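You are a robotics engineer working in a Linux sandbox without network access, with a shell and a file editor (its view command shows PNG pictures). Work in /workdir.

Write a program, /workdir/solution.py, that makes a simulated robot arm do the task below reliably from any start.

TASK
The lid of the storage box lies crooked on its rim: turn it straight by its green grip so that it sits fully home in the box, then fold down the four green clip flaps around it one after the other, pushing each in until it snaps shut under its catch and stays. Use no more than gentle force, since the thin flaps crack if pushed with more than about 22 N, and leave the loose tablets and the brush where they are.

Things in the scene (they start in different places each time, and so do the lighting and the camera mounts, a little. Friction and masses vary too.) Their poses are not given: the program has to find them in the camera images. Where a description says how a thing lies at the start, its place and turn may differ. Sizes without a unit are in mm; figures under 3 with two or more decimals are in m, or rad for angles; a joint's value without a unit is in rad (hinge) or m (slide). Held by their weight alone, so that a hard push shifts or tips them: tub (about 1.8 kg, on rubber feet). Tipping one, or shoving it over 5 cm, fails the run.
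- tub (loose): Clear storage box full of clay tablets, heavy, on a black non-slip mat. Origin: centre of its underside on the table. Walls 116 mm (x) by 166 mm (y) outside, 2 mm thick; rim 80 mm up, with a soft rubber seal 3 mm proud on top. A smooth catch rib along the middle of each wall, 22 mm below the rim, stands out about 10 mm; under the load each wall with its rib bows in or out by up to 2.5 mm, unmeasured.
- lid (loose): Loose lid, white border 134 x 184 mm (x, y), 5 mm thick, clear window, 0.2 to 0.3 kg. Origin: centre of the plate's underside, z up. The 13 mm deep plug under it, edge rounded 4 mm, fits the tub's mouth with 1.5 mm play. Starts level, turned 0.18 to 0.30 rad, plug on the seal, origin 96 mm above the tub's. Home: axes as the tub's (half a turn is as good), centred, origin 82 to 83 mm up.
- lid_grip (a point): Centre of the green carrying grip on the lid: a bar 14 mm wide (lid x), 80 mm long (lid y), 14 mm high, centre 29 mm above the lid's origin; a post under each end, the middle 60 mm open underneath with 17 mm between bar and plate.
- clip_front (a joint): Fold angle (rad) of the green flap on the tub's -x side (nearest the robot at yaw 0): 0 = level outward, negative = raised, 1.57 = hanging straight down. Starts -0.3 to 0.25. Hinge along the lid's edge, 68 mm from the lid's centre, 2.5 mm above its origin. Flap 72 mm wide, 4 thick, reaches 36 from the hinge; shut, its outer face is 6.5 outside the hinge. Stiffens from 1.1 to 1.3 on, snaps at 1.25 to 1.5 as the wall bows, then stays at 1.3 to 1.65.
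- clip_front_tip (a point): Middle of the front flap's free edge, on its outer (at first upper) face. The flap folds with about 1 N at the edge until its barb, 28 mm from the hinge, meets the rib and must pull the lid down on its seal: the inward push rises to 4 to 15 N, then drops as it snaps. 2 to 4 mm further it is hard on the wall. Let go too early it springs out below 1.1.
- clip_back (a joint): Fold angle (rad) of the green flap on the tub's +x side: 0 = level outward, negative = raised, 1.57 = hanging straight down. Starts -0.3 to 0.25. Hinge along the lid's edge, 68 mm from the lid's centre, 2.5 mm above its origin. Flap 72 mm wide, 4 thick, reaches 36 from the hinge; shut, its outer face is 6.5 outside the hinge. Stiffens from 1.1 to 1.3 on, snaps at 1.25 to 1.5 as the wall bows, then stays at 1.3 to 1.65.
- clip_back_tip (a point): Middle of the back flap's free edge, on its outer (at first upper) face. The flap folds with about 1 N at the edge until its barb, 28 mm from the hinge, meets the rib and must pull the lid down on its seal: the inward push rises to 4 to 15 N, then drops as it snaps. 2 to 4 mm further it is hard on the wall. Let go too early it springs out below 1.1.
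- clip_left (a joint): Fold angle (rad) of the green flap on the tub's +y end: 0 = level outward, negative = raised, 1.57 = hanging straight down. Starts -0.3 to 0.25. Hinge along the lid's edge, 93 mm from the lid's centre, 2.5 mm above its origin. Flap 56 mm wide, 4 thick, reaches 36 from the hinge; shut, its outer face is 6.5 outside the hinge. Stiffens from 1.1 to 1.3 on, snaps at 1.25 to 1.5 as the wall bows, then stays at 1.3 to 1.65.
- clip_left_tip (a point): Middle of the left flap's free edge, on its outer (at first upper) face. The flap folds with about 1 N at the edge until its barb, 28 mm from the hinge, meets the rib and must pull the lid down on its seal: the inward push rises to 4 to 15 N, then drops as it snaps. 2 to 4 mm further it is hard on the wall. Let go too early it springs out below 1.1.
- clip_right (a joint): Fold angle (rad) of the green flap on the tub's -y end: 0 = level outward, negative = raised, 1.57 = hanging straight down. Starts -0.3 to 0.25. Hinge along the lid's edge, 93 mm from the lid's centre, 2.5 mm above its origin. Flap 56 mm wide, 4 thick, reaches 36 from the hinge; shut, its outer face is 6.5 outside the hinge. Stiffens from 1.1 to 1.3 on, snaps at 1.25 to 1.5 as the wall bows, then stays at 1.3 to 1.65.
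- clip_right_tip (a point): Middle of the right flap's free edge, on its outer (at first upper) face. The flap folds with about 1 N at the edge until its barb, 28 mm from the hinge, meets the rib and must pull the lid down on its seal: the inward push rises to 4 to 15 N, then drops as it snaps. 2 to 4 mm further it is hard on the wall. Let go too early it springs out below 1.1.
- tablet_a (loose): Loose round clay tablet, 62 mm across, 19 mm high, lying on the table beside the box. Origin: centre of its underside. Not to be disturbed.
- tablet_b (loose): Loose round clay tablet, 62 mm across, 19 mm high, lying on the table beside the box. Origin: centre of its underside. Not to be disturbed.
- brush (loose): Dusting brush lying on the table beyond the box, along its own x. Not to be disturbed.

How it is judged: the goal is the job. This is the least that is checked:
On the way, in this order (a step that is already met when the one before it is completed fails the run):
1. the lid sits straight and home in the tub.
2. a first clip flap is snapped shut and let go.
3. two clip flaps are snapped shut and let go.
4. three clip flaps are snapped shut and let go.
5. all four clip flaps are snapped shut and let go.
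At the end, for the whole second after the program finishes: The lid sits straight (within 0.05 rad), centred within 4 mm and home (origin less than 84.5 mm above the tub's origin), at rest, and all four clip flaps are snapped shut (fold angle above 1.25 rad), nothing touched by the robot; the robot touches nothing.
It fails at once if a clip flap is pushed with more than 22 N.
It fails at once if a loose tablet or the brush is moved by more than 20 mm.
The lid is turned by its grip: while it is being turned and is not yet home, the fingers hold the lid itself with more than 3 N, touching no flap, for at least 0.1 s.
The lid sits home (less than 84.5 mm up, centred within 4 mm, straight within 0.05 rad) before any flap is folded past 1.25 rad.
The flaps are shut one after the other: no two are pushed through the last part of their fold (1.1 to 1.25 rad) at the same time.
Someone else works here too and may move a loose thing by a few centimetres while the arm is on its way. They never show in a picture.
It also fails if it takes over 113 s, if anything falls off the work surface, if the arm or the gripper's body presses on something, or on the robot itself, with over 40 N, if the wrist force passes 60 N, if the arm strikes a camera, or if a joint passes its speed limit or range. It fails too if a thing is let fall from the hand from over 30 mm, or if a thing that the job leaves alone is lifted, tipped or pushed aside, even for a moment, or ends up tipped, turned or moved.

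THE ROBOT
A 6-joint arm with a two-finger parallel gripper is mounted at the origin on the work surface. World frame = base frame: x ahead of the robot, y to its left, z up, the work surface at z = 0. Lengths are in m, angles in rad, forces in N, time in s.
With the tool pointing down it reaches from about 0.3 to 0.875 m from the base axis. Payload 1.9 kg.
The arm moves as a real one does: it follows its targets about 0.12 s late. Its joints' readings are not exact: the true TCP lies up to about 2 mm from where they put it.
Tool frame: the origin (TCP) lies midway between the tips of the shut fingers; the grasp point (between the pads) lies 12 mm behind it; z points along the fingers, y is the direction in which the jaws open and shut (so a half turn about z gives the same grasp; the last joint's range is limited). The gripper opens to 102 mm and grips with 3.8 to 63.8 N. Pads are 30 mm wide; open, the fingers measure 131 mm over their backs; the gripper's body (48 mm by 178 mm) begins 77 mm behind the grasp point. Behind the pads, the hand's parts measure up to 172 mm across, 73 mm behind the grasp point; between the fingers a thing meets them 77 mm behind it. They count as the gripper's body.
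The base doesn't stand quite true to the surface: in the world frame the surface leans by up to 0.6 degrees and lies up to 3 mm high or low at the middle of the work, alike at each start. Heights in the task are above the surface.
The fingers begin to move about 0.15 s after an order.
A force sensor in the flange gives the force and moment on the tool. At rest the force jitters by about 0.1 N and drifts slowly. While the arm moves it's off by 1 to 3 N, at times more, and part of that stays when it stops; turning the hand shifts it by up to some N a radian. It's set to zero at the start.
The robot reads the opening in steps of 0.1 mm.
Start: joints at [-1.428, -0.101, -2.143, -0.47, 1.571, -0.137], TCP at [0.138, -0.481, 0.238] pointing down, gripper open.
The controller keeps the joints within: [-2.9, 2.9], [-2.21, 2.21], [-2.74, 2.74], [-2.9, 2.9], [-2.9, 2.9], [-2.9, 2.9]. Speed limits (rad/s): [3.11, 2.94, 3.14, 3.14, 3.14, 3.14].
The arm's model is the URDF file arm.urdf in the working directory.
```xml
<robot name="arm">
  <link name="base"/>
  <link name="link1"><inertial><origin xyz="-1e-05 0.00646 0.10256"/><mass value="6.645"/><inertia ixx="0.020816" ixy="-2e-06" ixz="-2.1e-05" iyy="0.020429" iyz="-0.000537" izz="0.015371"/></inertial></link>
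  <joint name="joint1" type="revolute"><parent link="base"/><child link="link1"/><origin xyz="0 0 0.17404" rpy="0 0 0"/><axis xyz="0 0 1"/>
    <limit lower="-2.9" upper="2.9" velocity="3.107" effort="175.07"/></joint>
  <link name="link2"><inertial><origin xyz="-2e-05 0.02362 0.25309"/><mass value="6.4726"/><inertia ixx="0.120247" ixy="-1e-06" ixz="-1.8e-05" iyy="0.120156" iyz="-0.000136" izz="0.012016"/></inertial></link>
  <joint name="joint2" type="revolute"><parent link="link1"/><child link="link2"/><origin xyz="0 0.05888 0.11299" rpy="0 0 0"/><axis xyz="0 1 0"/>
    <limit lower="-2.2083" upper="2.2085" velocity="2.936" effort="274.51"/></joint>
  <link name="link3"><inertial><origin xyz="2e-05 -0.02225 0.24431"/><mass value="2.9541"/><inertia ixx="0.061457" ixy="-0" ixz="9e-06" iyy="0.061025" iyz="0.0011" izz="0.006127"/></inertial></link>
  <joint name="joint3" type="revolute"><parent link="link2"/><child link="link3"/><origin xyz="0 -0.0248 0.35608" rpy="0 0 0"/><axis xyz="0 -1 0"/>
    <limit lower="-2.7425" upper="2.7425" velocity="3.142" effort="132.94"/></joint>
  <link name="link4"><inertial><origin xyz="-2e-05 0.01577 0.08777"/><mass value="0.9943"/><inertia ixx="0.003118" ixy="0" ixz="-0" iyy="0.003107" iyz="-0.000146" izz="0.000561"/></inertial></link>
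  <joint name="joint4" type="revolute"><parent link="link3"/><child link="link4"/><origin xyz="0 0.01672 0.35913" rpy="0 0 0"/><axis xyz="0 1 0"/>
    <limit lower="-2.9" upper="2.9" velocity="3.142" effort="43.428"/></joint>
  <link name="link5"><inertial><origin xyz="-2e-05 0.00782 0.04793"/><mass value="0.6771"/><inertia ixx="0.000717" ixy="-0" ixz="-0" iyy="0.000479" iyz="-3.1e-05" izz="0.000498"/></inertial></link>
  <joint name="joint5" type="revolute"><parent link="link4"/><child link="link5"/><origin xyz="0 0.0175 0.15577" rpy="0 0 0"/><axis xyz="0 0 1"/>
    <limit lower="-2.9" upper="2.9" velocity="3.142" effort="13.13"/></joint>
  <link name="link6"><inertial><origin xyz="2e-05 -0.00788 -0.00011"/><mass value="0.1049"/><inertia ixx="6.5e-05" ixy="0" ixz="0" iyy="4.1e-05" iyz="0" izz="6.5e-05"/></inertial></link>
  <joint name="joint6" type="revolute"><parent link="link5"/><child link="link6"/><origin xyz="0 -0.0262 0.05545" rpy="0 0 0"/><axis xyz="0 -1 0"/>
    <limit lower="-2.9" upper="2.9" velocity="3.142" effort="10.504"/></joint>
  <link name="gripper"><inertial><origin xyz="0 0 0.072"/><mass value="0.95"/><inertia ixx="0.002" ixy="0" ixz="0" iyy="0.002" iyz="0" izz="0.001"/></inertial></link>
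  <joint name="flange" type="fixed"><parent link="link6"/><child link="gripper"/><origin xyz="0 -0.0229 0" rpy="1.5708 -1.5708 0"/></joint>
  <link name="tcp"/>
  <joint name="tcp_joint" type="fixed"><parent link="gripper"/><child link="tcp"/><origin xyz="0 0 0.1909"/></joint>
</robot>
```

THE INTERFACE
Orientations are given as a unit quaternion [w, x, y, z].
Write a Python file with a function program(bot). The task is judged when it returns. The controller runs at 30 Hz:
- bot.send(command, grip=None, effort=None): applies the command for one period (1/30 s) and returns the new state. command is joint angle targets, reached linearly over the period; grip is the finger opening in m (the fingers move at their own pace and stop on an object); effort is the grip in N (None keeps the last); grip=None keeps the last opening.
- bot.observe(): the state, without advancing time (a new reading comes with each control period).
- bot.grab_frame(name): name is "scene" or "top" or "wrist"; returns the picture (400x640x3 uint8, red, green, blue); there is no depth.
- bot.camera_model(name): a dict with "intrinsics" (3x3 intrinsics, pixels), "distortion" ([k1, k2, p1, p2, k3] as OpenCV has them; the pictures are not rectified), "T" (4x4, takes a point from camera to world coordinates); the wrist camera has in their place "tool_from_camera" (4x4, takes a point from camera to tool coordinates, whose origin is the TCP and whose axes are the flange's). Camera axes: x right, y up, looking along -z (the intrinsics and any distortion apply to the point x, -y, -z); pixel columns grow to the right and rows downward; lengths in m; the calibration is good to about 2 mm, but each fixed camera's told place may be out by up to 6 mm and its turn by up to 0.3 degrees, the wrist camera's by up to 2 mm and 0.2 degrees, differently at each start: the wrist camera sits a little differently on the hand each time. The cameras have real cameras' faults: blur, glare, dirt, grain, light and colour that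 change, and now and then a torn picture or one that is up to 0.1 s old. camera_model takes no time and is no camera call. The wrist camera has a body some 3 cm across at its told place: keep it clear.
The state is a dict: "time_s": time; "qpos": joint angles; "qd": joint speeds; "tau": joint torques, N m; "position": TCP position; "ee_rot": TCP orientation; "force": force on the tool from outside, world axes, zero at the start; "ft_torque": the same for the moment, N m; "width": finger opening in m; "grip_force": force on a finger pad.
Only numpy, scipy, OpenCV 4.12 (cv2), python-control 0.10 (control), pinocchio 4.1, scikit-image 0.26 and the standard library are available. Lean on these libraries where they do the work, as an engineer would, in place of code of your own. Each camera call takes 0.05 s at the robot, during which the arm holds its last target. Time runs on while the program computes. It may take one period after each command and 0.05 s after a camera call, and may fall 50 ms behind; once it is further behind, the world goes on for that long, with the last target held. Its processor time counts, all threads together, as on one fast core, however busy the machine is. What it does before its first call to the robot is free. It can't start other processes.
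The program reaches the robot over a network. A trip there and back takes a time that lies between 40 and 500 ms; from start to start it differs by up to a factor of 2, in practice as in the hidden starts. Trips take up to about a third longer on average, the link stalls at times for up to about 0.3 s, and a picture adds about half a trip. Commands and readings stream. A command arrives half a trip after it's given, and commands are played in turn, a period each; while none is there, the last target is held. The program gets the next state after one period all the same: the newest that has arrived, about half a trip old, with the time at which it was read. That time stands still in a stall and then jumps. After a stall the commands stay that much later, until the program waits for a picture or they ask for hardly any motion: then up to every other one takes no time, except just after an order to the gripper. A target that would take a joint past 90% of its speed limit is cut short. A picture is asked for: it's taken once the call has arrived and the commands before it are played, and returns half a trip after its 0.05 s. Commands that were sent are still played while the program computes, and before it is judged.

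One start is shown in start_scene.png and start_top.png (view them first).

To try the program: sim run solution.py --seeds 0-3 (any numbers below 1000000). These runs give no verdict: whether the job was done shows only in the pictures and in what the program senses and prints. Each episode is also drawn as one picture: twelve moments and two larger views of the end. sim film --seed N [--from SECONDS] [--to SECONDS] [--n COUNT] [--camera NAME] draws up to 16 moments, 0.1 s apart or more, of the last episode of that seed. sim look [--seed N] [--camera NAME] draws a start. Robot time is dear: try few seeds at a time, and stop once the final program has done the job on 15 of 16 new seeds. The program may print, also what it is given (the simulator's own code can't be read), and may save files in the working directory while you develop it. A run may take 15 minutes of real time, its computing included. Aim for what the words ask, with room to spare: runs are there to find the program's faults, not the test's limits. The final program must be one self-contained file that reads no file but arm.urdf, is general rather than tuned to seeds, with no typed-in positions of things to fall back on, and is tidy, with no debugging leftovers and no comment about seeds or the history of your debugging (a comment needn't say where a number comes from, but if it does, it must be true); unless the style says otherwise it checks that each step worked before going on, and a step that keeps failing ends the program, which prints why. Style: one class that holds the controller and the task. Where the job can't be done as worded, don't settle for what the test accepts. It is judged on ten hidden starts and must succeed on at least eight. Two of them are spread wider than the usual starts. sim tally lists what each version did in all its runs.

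View /workdir/start_scene.png

View /workdir/start_top.png

```bash
cd /workdir; ls -la; sim --help; sim run --help; sim look --help; sim film --help; nproc; python3 -V
```

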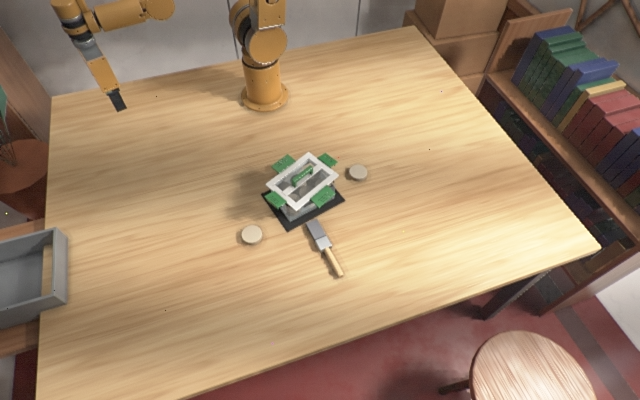

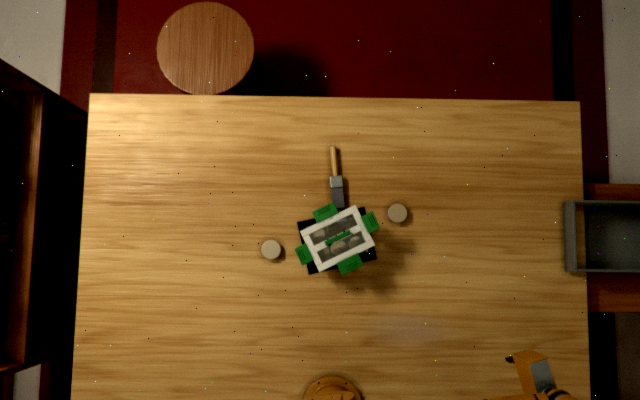

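```text
total 664
drwxr-xr-x  3 agent agent   4096 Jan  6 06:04 .
drwxr-xr-x 23 root  root    4096 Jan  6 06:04 ..
-rw-r--r--  1 agent agent   3054 Jan  1  1970 arm.urdf
drwxr-xr-x  2 agent agent   4096 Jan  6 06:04 pics
-rw-r--r--  1 agent agent 337324 Jan  1  1970 start_scene.png
-rw-r--r--  1 agent agent 323391 Jan  1  1970 start_top.png
usage: sim [-h] {run,look,film,tally} ...

positional arguments:
  {run,look,film,tally}

options:
  -h, --help            show this help message and exit
usage: sim run [-h] [--seeds SEEDS] [--film] program

positional arguments:
  program

options:
  -h, --help     show this help message and exit
  --seeds SEEDS
  --film
usage: sim look [-h] [--seed SEED] [--camera CAMERA]

options:
  -h, --help       show this help message and exit
  --seed SEED
  --camera CAMERA
usage: sim film [-h] [--seed SEED] [--from START] [--to STOP] [--n N]
                [--camera CAMERA]

options:
  -h, --help       show this help message and exit
  --seed SEED
  --from START
  --to STOP
  --n N
  --camera CAMERA
4
Python 3.13.15
```

```bash
cd /workdir; for s in 1 2 3 4 5 6; do sim look --seed $s --camera top; done; sim look --seed 1 --camera wrist; sim look --seed 1; ls pics; python3 -c "
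import cv2
a=cv2.imread('start_top.png')[170:310,260:420];b=cv2.imread('start_scene.png')[120:260,225:385]
import numpy as np
cv2.imwrite('z.png',cv2.resize(np.hstack([a,b]),None,fx=5,fy=5,interpolation=cv2.INTER_CUBIC))"
```

View /workdir/z.png

```text
picture: /workdir/pics/look_1.png
picture: /workdir/pics/look_2.png
picture: /workdir/pics/look_3.png
picture: /workdir/pics/look_4.png
picture: /workdir/pics/look_5.png
picture: /workdir/pics/look_6.png
picture: /workdir/pics/look_7.png
picture: /workdir/pics/look_8.png
look_1.png
look_2.png
look_3.png
look_4.png
look_5.png
look_6.png
look_7.png
look_8.png
```

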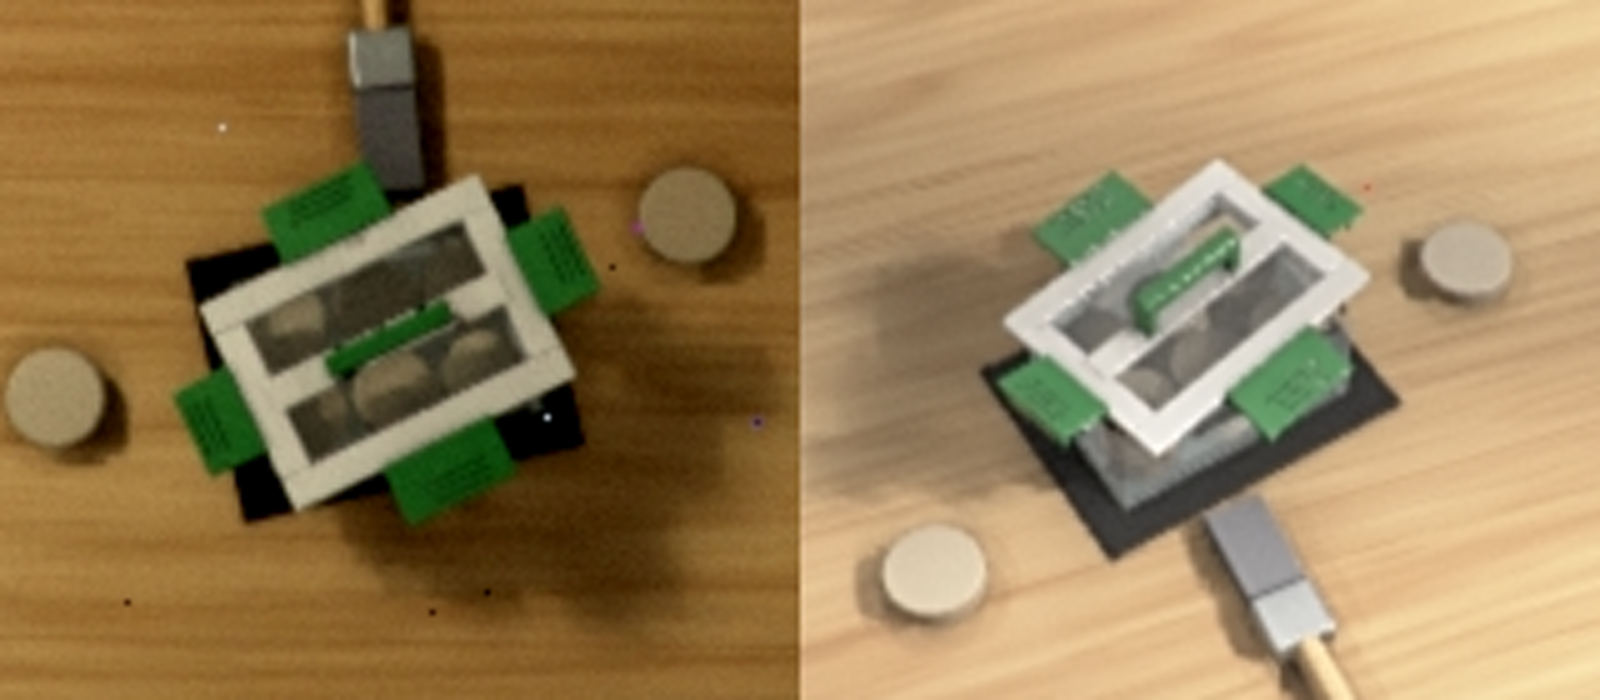

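```bash
cd /workdir; python3 -c "
import cv2,numpy as np
ims=[cv2.imread(f'pics/look_{i}.png') for i in range(1,9)]
print([i.shape for i in ims])
cv2.imwrite('z.png',np.vstack([np.hstack(ims[i:i+2]) for i in range(0,8,2)]))"
```

View /workdir/z.png

```text
[(400, 640, 3), (400, 640, 3), (400, 640, 3), (400, 640, 3), (400, 640, 3), (400, 640, 3), (400, 640, 3), (400, 640, 3)]
```

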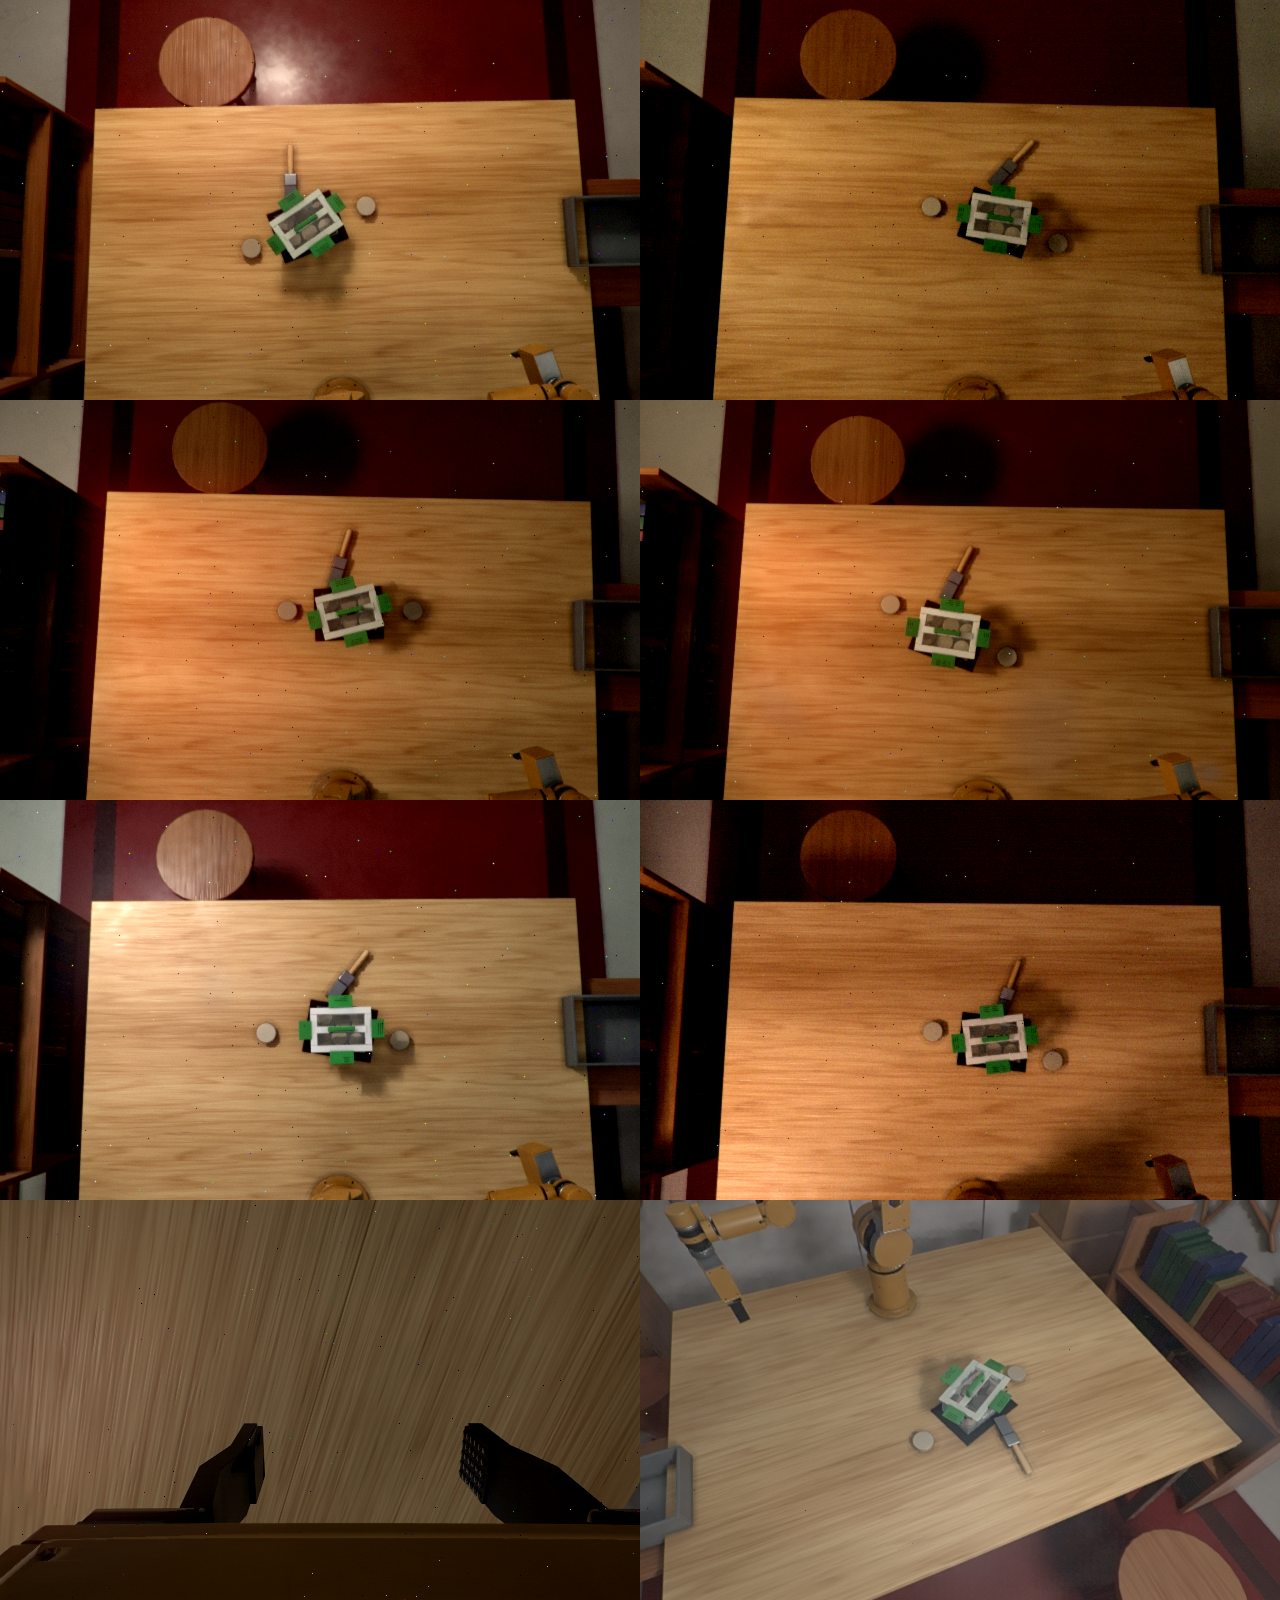

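```bash
cd /workdir; mkdir -p dev; cat > dev/p0.py <<'E'
import numpy as np, pickle, time
def program(bot):
    np.set_printoptions(precision=4,suppress=True)
    for n in ("scene","top","wrist"): print(n,bot.camera_model(n))
    s=bot.observe(); print(s)
    q=np.array(s["qpos"])
    for i in range(5):
        s=bot.send(q); print(s["time_s"])
    out={}
    for n in ("scene","top","wrist"):
        out[n]=(bot.grab_frame(n),bot.camera_model(n)); print(n,bot.observe()["time_s"])
    pickle.dump(out,open("dev/p0.pkl","wb"))
E
sim run dev/p0.py --seeds 1; ls dev
```

```text
seed 1: ran (2.9 s)
  peaks (forces smoothed over 0.04 s; joint_speed as a share of its limit): {'wrist_N': 0.02, 'joint_speed': 0.0}
  printed:
    scene {'intrinsics': array([[393.54,   0.  , 316.42],
           [  0.  , 393.06, 202.01],
           [  0.  ,   0.  ,   1.  ]]), 'distortion': array([-0.0525,  0.0642,  0.0005,  0.0004, -0.0226]), 'T': array([[ 0.3713, -0.7633,  0.5287,  1.1867],
           [ 0.9285,  0.3022, -0.2157, -0.2118],
           [ 0.0049,  0.571 ,  0.8209,  1.014 ],
           [ 0.    ,  0.    ,  0.    ,  1.    ]])}
    top {'intrinsics': array([[504.2222,   0.    , 333.5   ],
           [  0.    , 504.2222, 211.3889],
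           [  0.    ,   0.    ,   1.    ]]), 'distortion': array([-0.0024,  0.    ,  0.    ,  0.    ,  0.    ]), 'T': array([[-0.02  ,  0.9912, -0.1311,  0.395 ],
           [-0.9998, -0.0197,  0.0035,  0.0294],
           [ 0.0009,  0.1311,  0.9914,  1.612 ],
           [ 0.    ,  0.    ,  0.    ,  1.    ]])}
    wrist {'intrinsics': array([[352.4444,   0.    , 319.1667],
           [  0.    , 352.4444, 194.3889],
           [  0.    ,   0.    ,   1.    ]]), 'distortion': array([0.0232, 0.    , 0.    , 0.    , 0.    ]), 'tool_from_camera': array([[-0.0017,  0.9656,  0.2601,  0.0757],
           [ 1.    ,  0.0015,  0.0006, -0.022 ],
           [ 0.0002,  0.2601, -0.9656, -0.1708],
           [ 0.    ,  0.    ,  0.    ,  1.    ]])}
    {'time_s': 0.0, 'qpos': array([-1.428 , -0.1013, -2.1426, -0.4698,  1.5708, -0.137 ]), 'qd': array([-0.0003,  0.0004, -0.0008, -0.0001,  0.0013,  0.0008]), 'tau': array([ -0.0525, -18.7897,  21.062 ,  -4.4978,   0.0047,   0.0073]), 'position': array([ 0.1381, -0.4804,  0.2383]), 'ee_rot': array([-0.0003,  0.7988, -0.6016, -0.0003]), 'force': array([0., 0., 0.]), 'ft_torque': array([0.0051, 0.0034, 0.0019]), 'grip_force': 0.0, 'width': 0.10191800000000001}
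    0.0
    0.0
    0.0
    0.0
    0.025
    scene 0.4583
    top 0.975
    wrist 1.4667
seed 1 drawn, picture: /workdir/pics/film_1_1.png
1 run
p0.pkl
p0.py
```

```bash
cd /workdir; cat > dev/base.txt <<'E'
import numpy as np, pickle, cv2, pinocchio as pin
from scipy.spatial.transform import Rotation as Rot, Slerp
DT=1/30
def down(yaw): return Rot.from_euler('z',yaw).as_matrix()@np.diag([1.,-1,-1])
class B:
    def __init__(s,bot):
        s.m=pin.buildModelFromUrdf("arm.urdf"); s.d=s.m.createData(); s.f=s.m.getFrameId("tcp")
        s.bot=bot; s.cams={n:bot.camera_model(n) for n in("scene","top","wrist")}
        s.s=bot.observe(); s.q=np.array(s.s["qpos"]); s.shots=[]
    def fk(s,q):
        pin.framesForwardKinematics(s.m,s.d,q); return s.d.oMf[s.f].homogeneous.copy()
    def ik(s,p,R,q):
        q=q.copy()
        for _ in range(60):
            T=s.fk(q); e=np.r_[p-T[:3,3],pin.log3(R@T[:3,:3].T)]
            if np.abs(e).max()<1e-6: break
            J=pin.computeFrameJacobian(s.m,s.d,q,s.f,pin.LOCAL_WORLD_ALIGNED)
            dq=np.linalg.solve(J.T@J+1e-6*np.eye(6),J.T@e); q+=dq*min(1,.3/np.abs(dq).max())
        return q
    def send(s,q,**k): s.q=q; s.s=s.bot.send(q,**k)
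    def movej(s,p,R,**k):
        q0=s.q.copy(); q1=s.ik(np.array(p),R,q0); n=int(max(0.8,np.abs(q1-q0).max()*1.875/1.5)/DT)
        for i in range(1,n+1):
            u=i/n; s.send(q0+(q1-q0)*u**3*(10-15*u+6*u*u),**k); k={}
    def hold(s,t,**k):
        for i in range(int(t/DT)): s.send(s.q,**k); k={}
    def shot(s,n,tag=""):
        im=s.bot.grab_frame(n); st=s.bot.observe(); c=s.cams[n]
        T=c["T"] if "T" in c else s.fk(np.array(st["qpos"]))@c["tool_from_camera"]
        s.shots.append(dict(name=n,tag=tag,im=im,T=T,K=c["intrinsics"],D=c["distortion"],st=st,q=s.q.copy())); return s.shots[-1]
def coarse(sh):
    im=cv2.GaussianBlur(sh["im"],(3,3),0).astype(float); g=(im[...,1]>1.25*im[...,0])&(im[...,1]>1.25*im[...,2])&(im[...,1]>25)
    g=cv2.morphologyEx(g.astype('uint8'),cv2.MORPH_OPEN,np.ones((2,2)))
    v,u=np.nonzero(g); n=cv2.undistortPoints(np.c_[u,v].astype(float)[:,None],sh["K"],sh["D"])[:,0]
    r=np.c_[n[:,0],-n[:,1],-np.ones(len(n))]@sh["T"][:3,:3].T; o=sh["T"][:3,3]
    P=(o+r*((.1-o[2])/r[:,2])[:,None])[:,:2]; P=P[np.linalg.norm(P-np.median(P,0),axis=1)<.2]
    c=P.mean(0); w,V=np.linalg.eigh(np.cov(P.T)); a=np.arctan(V[1,0]/V[0,0]); return c,a
E
cat dev/base.txt - > dev/p1.py <<'E'
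def program(bot):
    b=B(bot); c,a=coarse(b.shot("top")); b.shot("scene"); print(c,a)
    C=np.r_[c,0.09]; tc=b.cams["wrist"]["tool_from_camera"]
    def view(yaw,tilt,dist,up=0.2):
        R=down(yaw)@Rot.from_euler('y',tilt).as_matrix()
        ray=R@tc[:3,:3]@np.array([0,up,-1.]); ray/=np.linalg.norm(ray)
        b.movej(C-ray*dist-R@tc[:3,3],R); b.hold(.5); b.shot("wrist",str((yaw,tilt,dist)))
    view(a,0,.33); view(a,-0.5,.30); view(a+1.57,0,.38); view(a+1.57,-.5,.33); view(a+1.57,0,.27);view(a-1.57,0,.38)
    b.hold(1.2,grip=0.0); b.shot("wrist")
    for y in (0,1.57):
        cam=b.cams["scene"]["T"]; p=cam[:3,3]-cam[:3,2]*.62+cam[:3,1]*0.08
        R=down(-.4+y)
        R=Rot.from_rotvec(cam[:3,0]*0.6).as_matrix()@R
        p=np.array([.78,-.06,.52])
        b.movej(p,R); b.hold(.5); b.shot("scene"); print(b.q)
    pickle.dump(b.shots,open("dev/p1_%d.pkl"%int(c[0]*1e4),"wb"))
E
sim run dev/p1.py --seeds 1; ls dev
```

```text
seed 1: ran (25.92 s)
  peaks (forces smoothed over 0.04 s; joint_speed as a share of its limit): {'wrist_N': 1.7, 'joint_speed': 0.49}
  printed:
    [0.55468595 0.10427646] 0.6325549985369447
    [-0.19360105  0.84459893 -0.16281705  1.1330317   1.67992635  0.1925301 ]
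    [-0.19610644  0.84735172 -0.16281705  1.1514118   1.67550676 -1.25844688]
seed 1 drawn, picture: /workdir/pics/film_2_1.png
1 run
base.txt
p0.pkl
p0.py
p1.py
p1_5546.pkl
```

```bash
cd /workdir; python3 -c "
import cv2,numpy as np,pickle
S=pickle.load(open('dev/p1_5546.pkl','rb'))
ims=[s['im'][...,::-1] for s in S[2:]]; ims.append(ims[0]*0)
cv2.imwrite('z.png',np.vstack([np.hstack(ims[i:i+2]) for i in range(0,10,2)]))
for s in S: print(s['tag'],s['st']['position'],s['st']['force'],s['st']['qpos']-s['q'])"
```

View /workdir/z.png

```text
 [ 0.13807191 -0.48038361  0.23832261] [-0.22287093 -0.08825712  0.00294675] [-1.77791517e-07 -1.56232891e-05  2.37654236e-05  1.97280130e-06
  1.33579058e-06 -2.01768139e-06]
 [ 0.13807122 -0.48038629  0.23832763] [0.05662183 0.20152175 0.08552656] [-2.12924118e-07 -1.95063407e-05  2.95018476e-05  1.74632863e-06
 -3.03018311e-06 -2.34219075e-08]
(np.float64(0.6325549985369447), 0, 0.33) [0.52428272 0.05383461 0.24848178] [-0.51852879  8.86585556  0.26972186] [-1.25633194e-03 -2.71030275e-05 -4.23598557e-06 -2.59334261e-05
  3.67888054e-06  1.71683688e-06]
(np.float64(0.6325549985369447), -0.5, 0.3) [0.57782131 0.0937844  0.22999825] [ 1.17695446 10.01348541 -1.96755966] [-6.13967197e-05 -7.77762791e-04 -2.17335517e-04 -5.48192365e-05
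  2.48022135e-05 -3.25136129e-05]
(np.float64(2.202554998536945), 0, 0.38) [0.60252117 0.0764197  0.29835579] [-6.39341177  6.97270271  0.20839891] [ 3.67673845e-06  1.51585498e-05  2.55335316e-05  2.67048497e-05
 -1.20319632e-05 -9.67669208e-06]
(np.float64(2.202554998536945), -0.5, 0.33) [0.55590933 0.13973896 0.25518018] [-7.65441916  8.0428404  -2.44167648] [-1.24318208e-03 -2.49504372e-04  1.55964596e-04  1.63369976e-05
  2.42600473e-05 -1.78875988e-05]
(np.float64(2.202554998536945), 0, 0.27) [0.60666757 0.07122705 0.18870686] [-7.07151992  6.54714844 -0.40486291] [ 1.09788374e-03 -2.72069081e-04 -1.48308346e-04 -1.09752675e-04
 -2.68063540e-05  2.27471016e-05]
(np.float64(-0.9374450014630553), 0, 0.38) [0.50680989 0.13205533 0.29839233] [1.27730222 1.48289945 0.25615848] [-4.82961592e-06 -6.44085178e-05  4.73908172e-06  5.19571775e-07
  5.43538960e-06  3.18251942e-05]
 [0.50680886 0.13205772 0.29839806] [ 1.18942928  1.31804439 -0.07511191] [ 2.40951156e-07 -7.67578962e-05  2.87581650e-06 -1.14678636e-06
  4.89995498e-06  3.21042860e-05]
 [ 0.62564881 -0.02639057  0.40048508] [ 3.77480971  3.95220937 -3.25016329] [ 5.38296200e-05 -1.09175891e-04 -9.99039513e-05 -5.33165274e-06
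  3.81674193e-06 -1.57758244e-06]
 [ 0.61995402 -0.02794246  0.3978198 ] [ 0.45782172  8.67246638 -0.389915  ] [-4.30965699e-06  2.44786695e-06  5.43580929e-06  6.34364788e-06
  4.34477127e-05 -4.14409918e-05]
```

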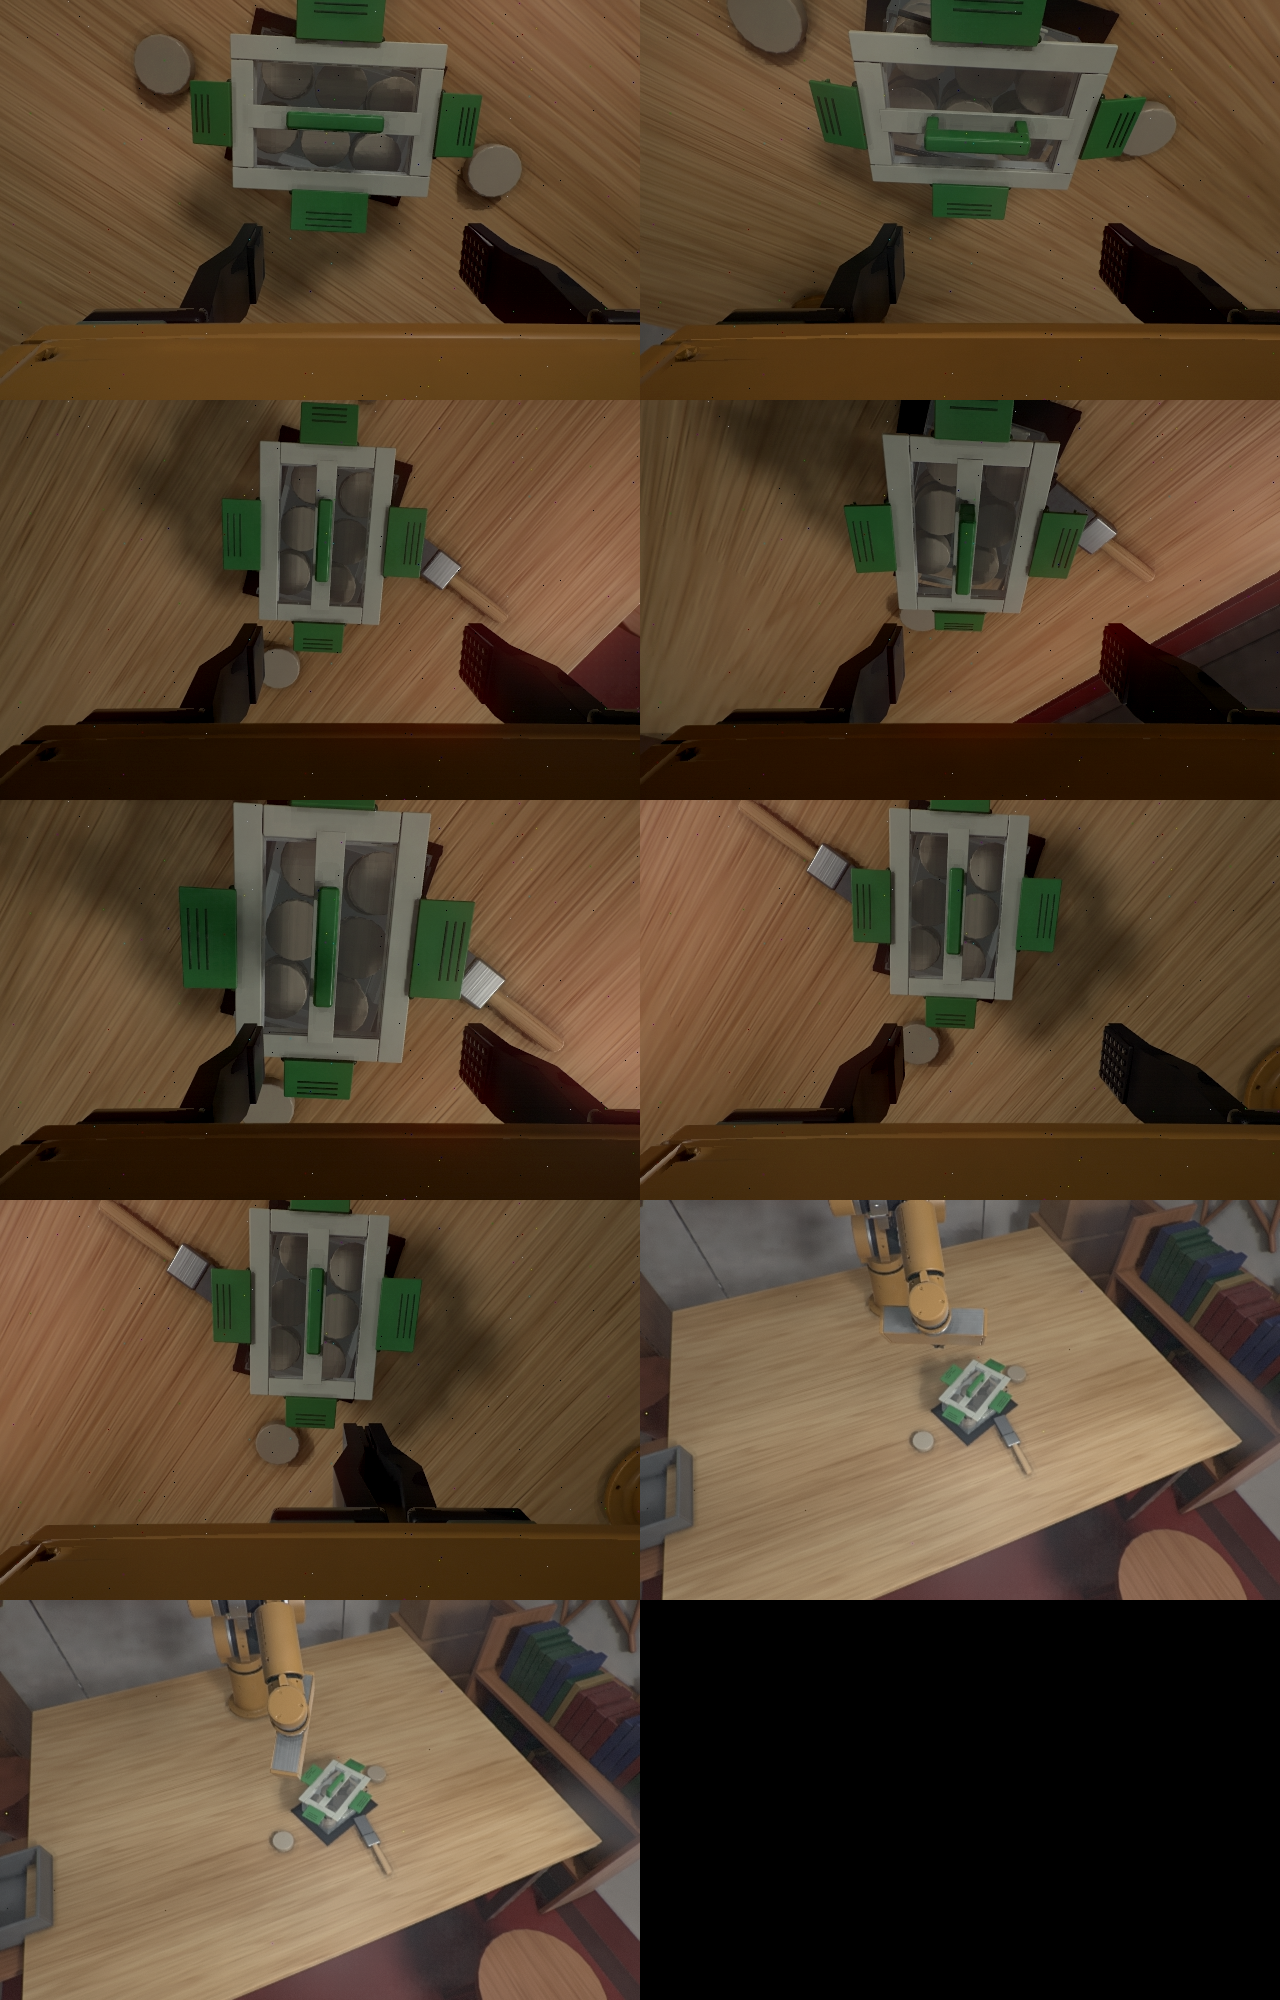

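```bash
cd /workdir; python3 -c "
import cv2,numpy as np,pickle
S=pickle.load(open('dev/p1_5546.pkl','rb'))
g=lambda im,f:cv2.resize((255*(im[...,::-1]/255.)**.55).astype('uint8'),None,fx=f,fy=f,interpolation=cv2.INTER_CUBIC)
a=g(S[6]['im'][0:300,170:490],3); b=g(S[4]['im'][0:300,170:490],3); c=g(S[3]['im'][0:200,170:490],3); d=g(S[8]['im'][150:350,200:520],3)
cv2.imwrite('z.png',np.vstack([np.hstack([a,b]),np.hstack([c,d])]))"
```

View /workdir/z.png

View /workdir/pics/film_2_1.png

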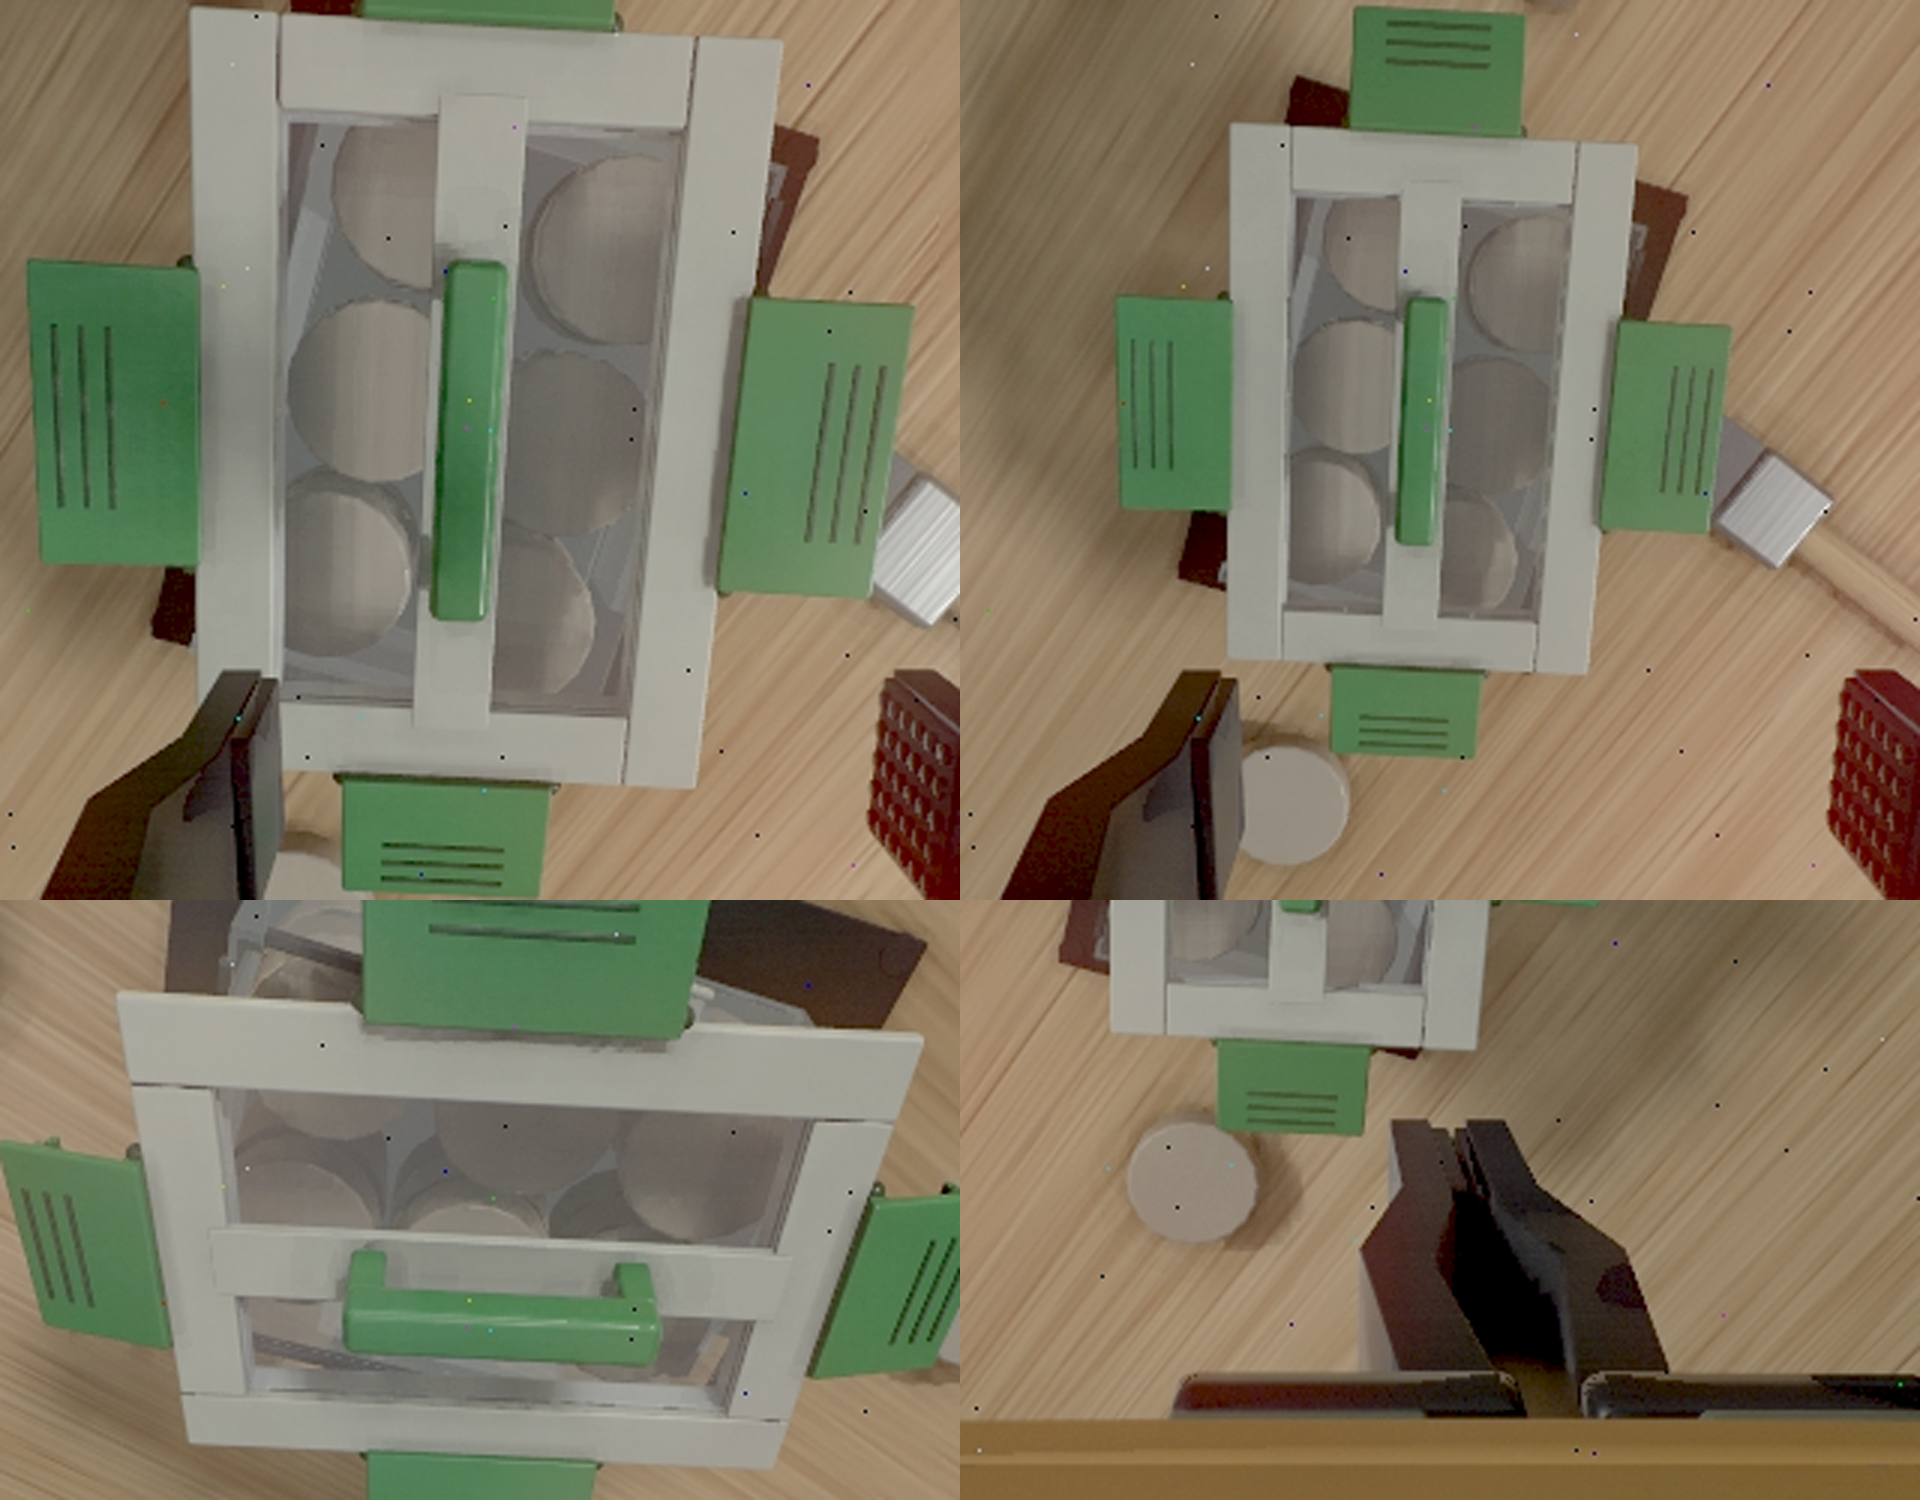

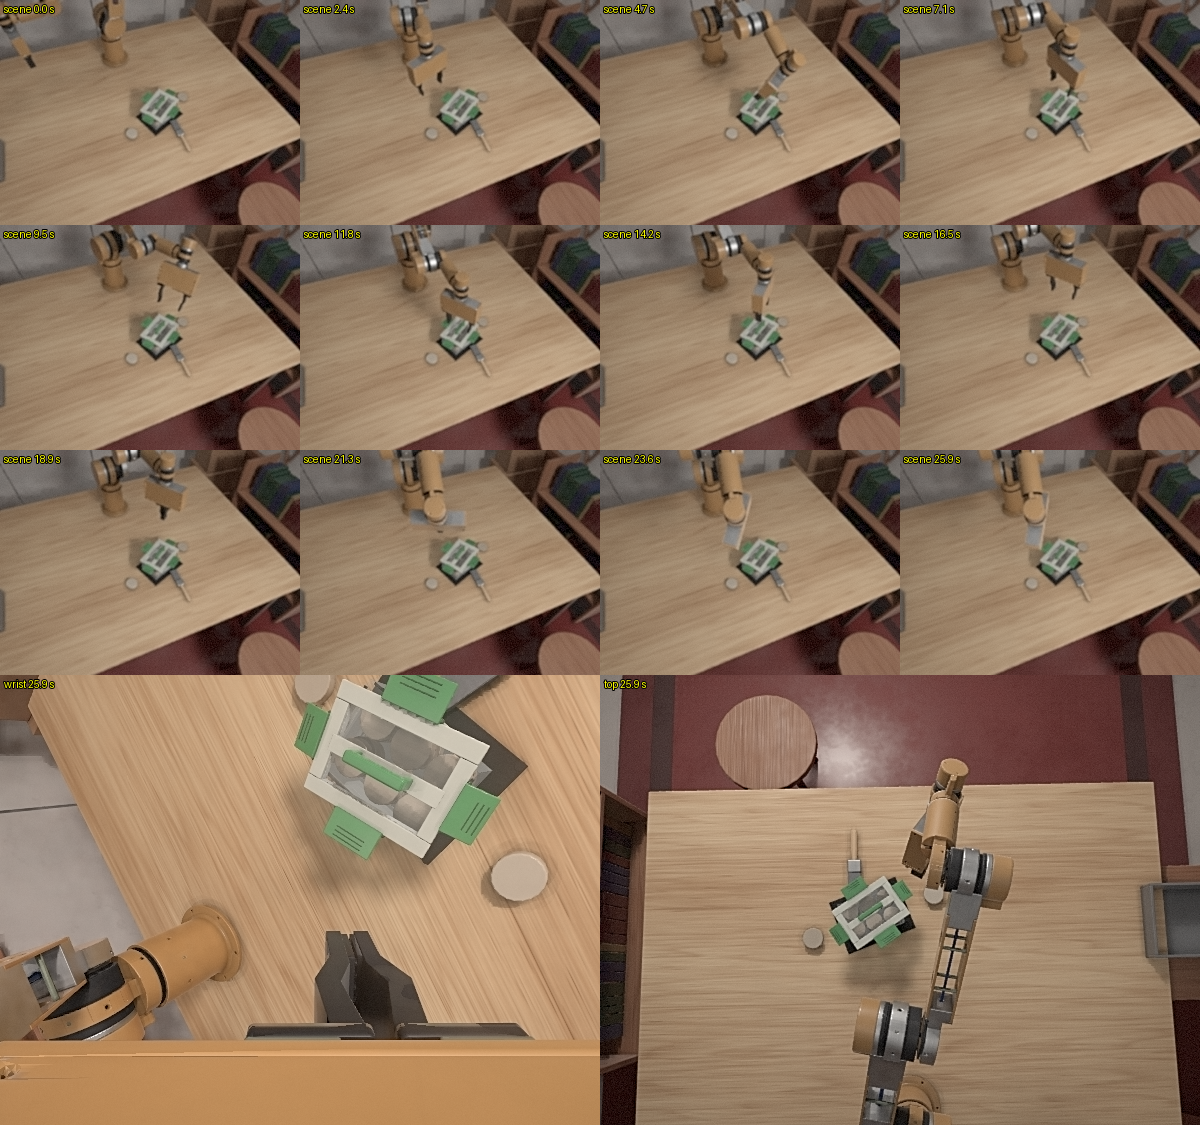

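```bash
cd /workdir; cat > dev/m1.py <<'E'
import numpy as np,cv2,pickle
np.set_printoptions(precision=4,suppress=True)
S=pickle.load(open('dev/p1_5546.pkl','rb')); cam=pickle.load(open('dev/p0.pkl','rb'))['wrist'][1]
def rays(K,D,T,uv):
    n=cv2.undistortPoints(np.array(uv,float)[:,None],K,D)[:,0]; return T[:3,3],np.c_[n[:,0],-n[:,1],-np.ones(len(n))]@T[:3,:3].T
pts=np.array([(1392,1120),(1398,1185),(1362,1248),(1505,1120),(1535,1188),(1625,1250),(1668,1370)],float)
uv=(pts-[960,900]+.5)/3-.5+[200,150]
o,r=rays(cam['intrinsics'],cam['distortion'],cam['tool_from_camera'],uv)
print(o+r*((.015-o[0])/r[:,0])[:,None])
def rect(s,z,c,yaw,h=.17,st=.0006):
    g=np.arange(-h,h,st); X,Y=np.meshgrid(g,g); P=np.stack([c[0]+np.cos(yaw)*X-np.sin(yaw)*Y,c[1]+np.sin(yaw)*X+np.cos(yaw)*Y,0*X+z],-1).reshape(-1,3)
    C=(P-s['T'][:3,3])@s['T'][:3,:3]*[1,-1,-1]
    uv=cv2.projectPoints(C,np.zeros(3),np.zeros(3),s['K'],s['D'])[0].reshape(len(g),len(g),2).astype('float32')
    im=cv2.remap(s['im'][...,::-1].copy(),uv,None,cv2.INTER_CUBIC); im=(255*(im/255.)**.6).astype('uint8')
    for a,b,col in((.058,.083,(0,0,255)),):
        f=lambda v:int(round((v+h)/st))
        for sx in(-1,1):
            for sy in(-1,1): cv2.circle(im,(f(sx*a),f(sy*b)),2,col,-1)
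    return im
ims=[rect(S[i],0.0,(.553,.104),.37) for i in (0,1,2,3,4,5)]
cv2.imwrite('z.png',np.vstack([np.hstack(ims[:3]),np.hstack(ims[3:])]))
E
python3 dev/m1.py
```

View /workdir/z.png

```text
[[ 0.015  -0.0097 -0.0015]
 [ 0.015  -0.0107 -0.0292]
 [ 0.015  -0.0167 -0.0491]
 [ 0.015   0.0094 -0.0016]
 [ 0.015   0.0088 -0.0303]
 [ 0.015   0.0162 -0.0496]
 [ 0.015   0.0131 -0.0761]]
```

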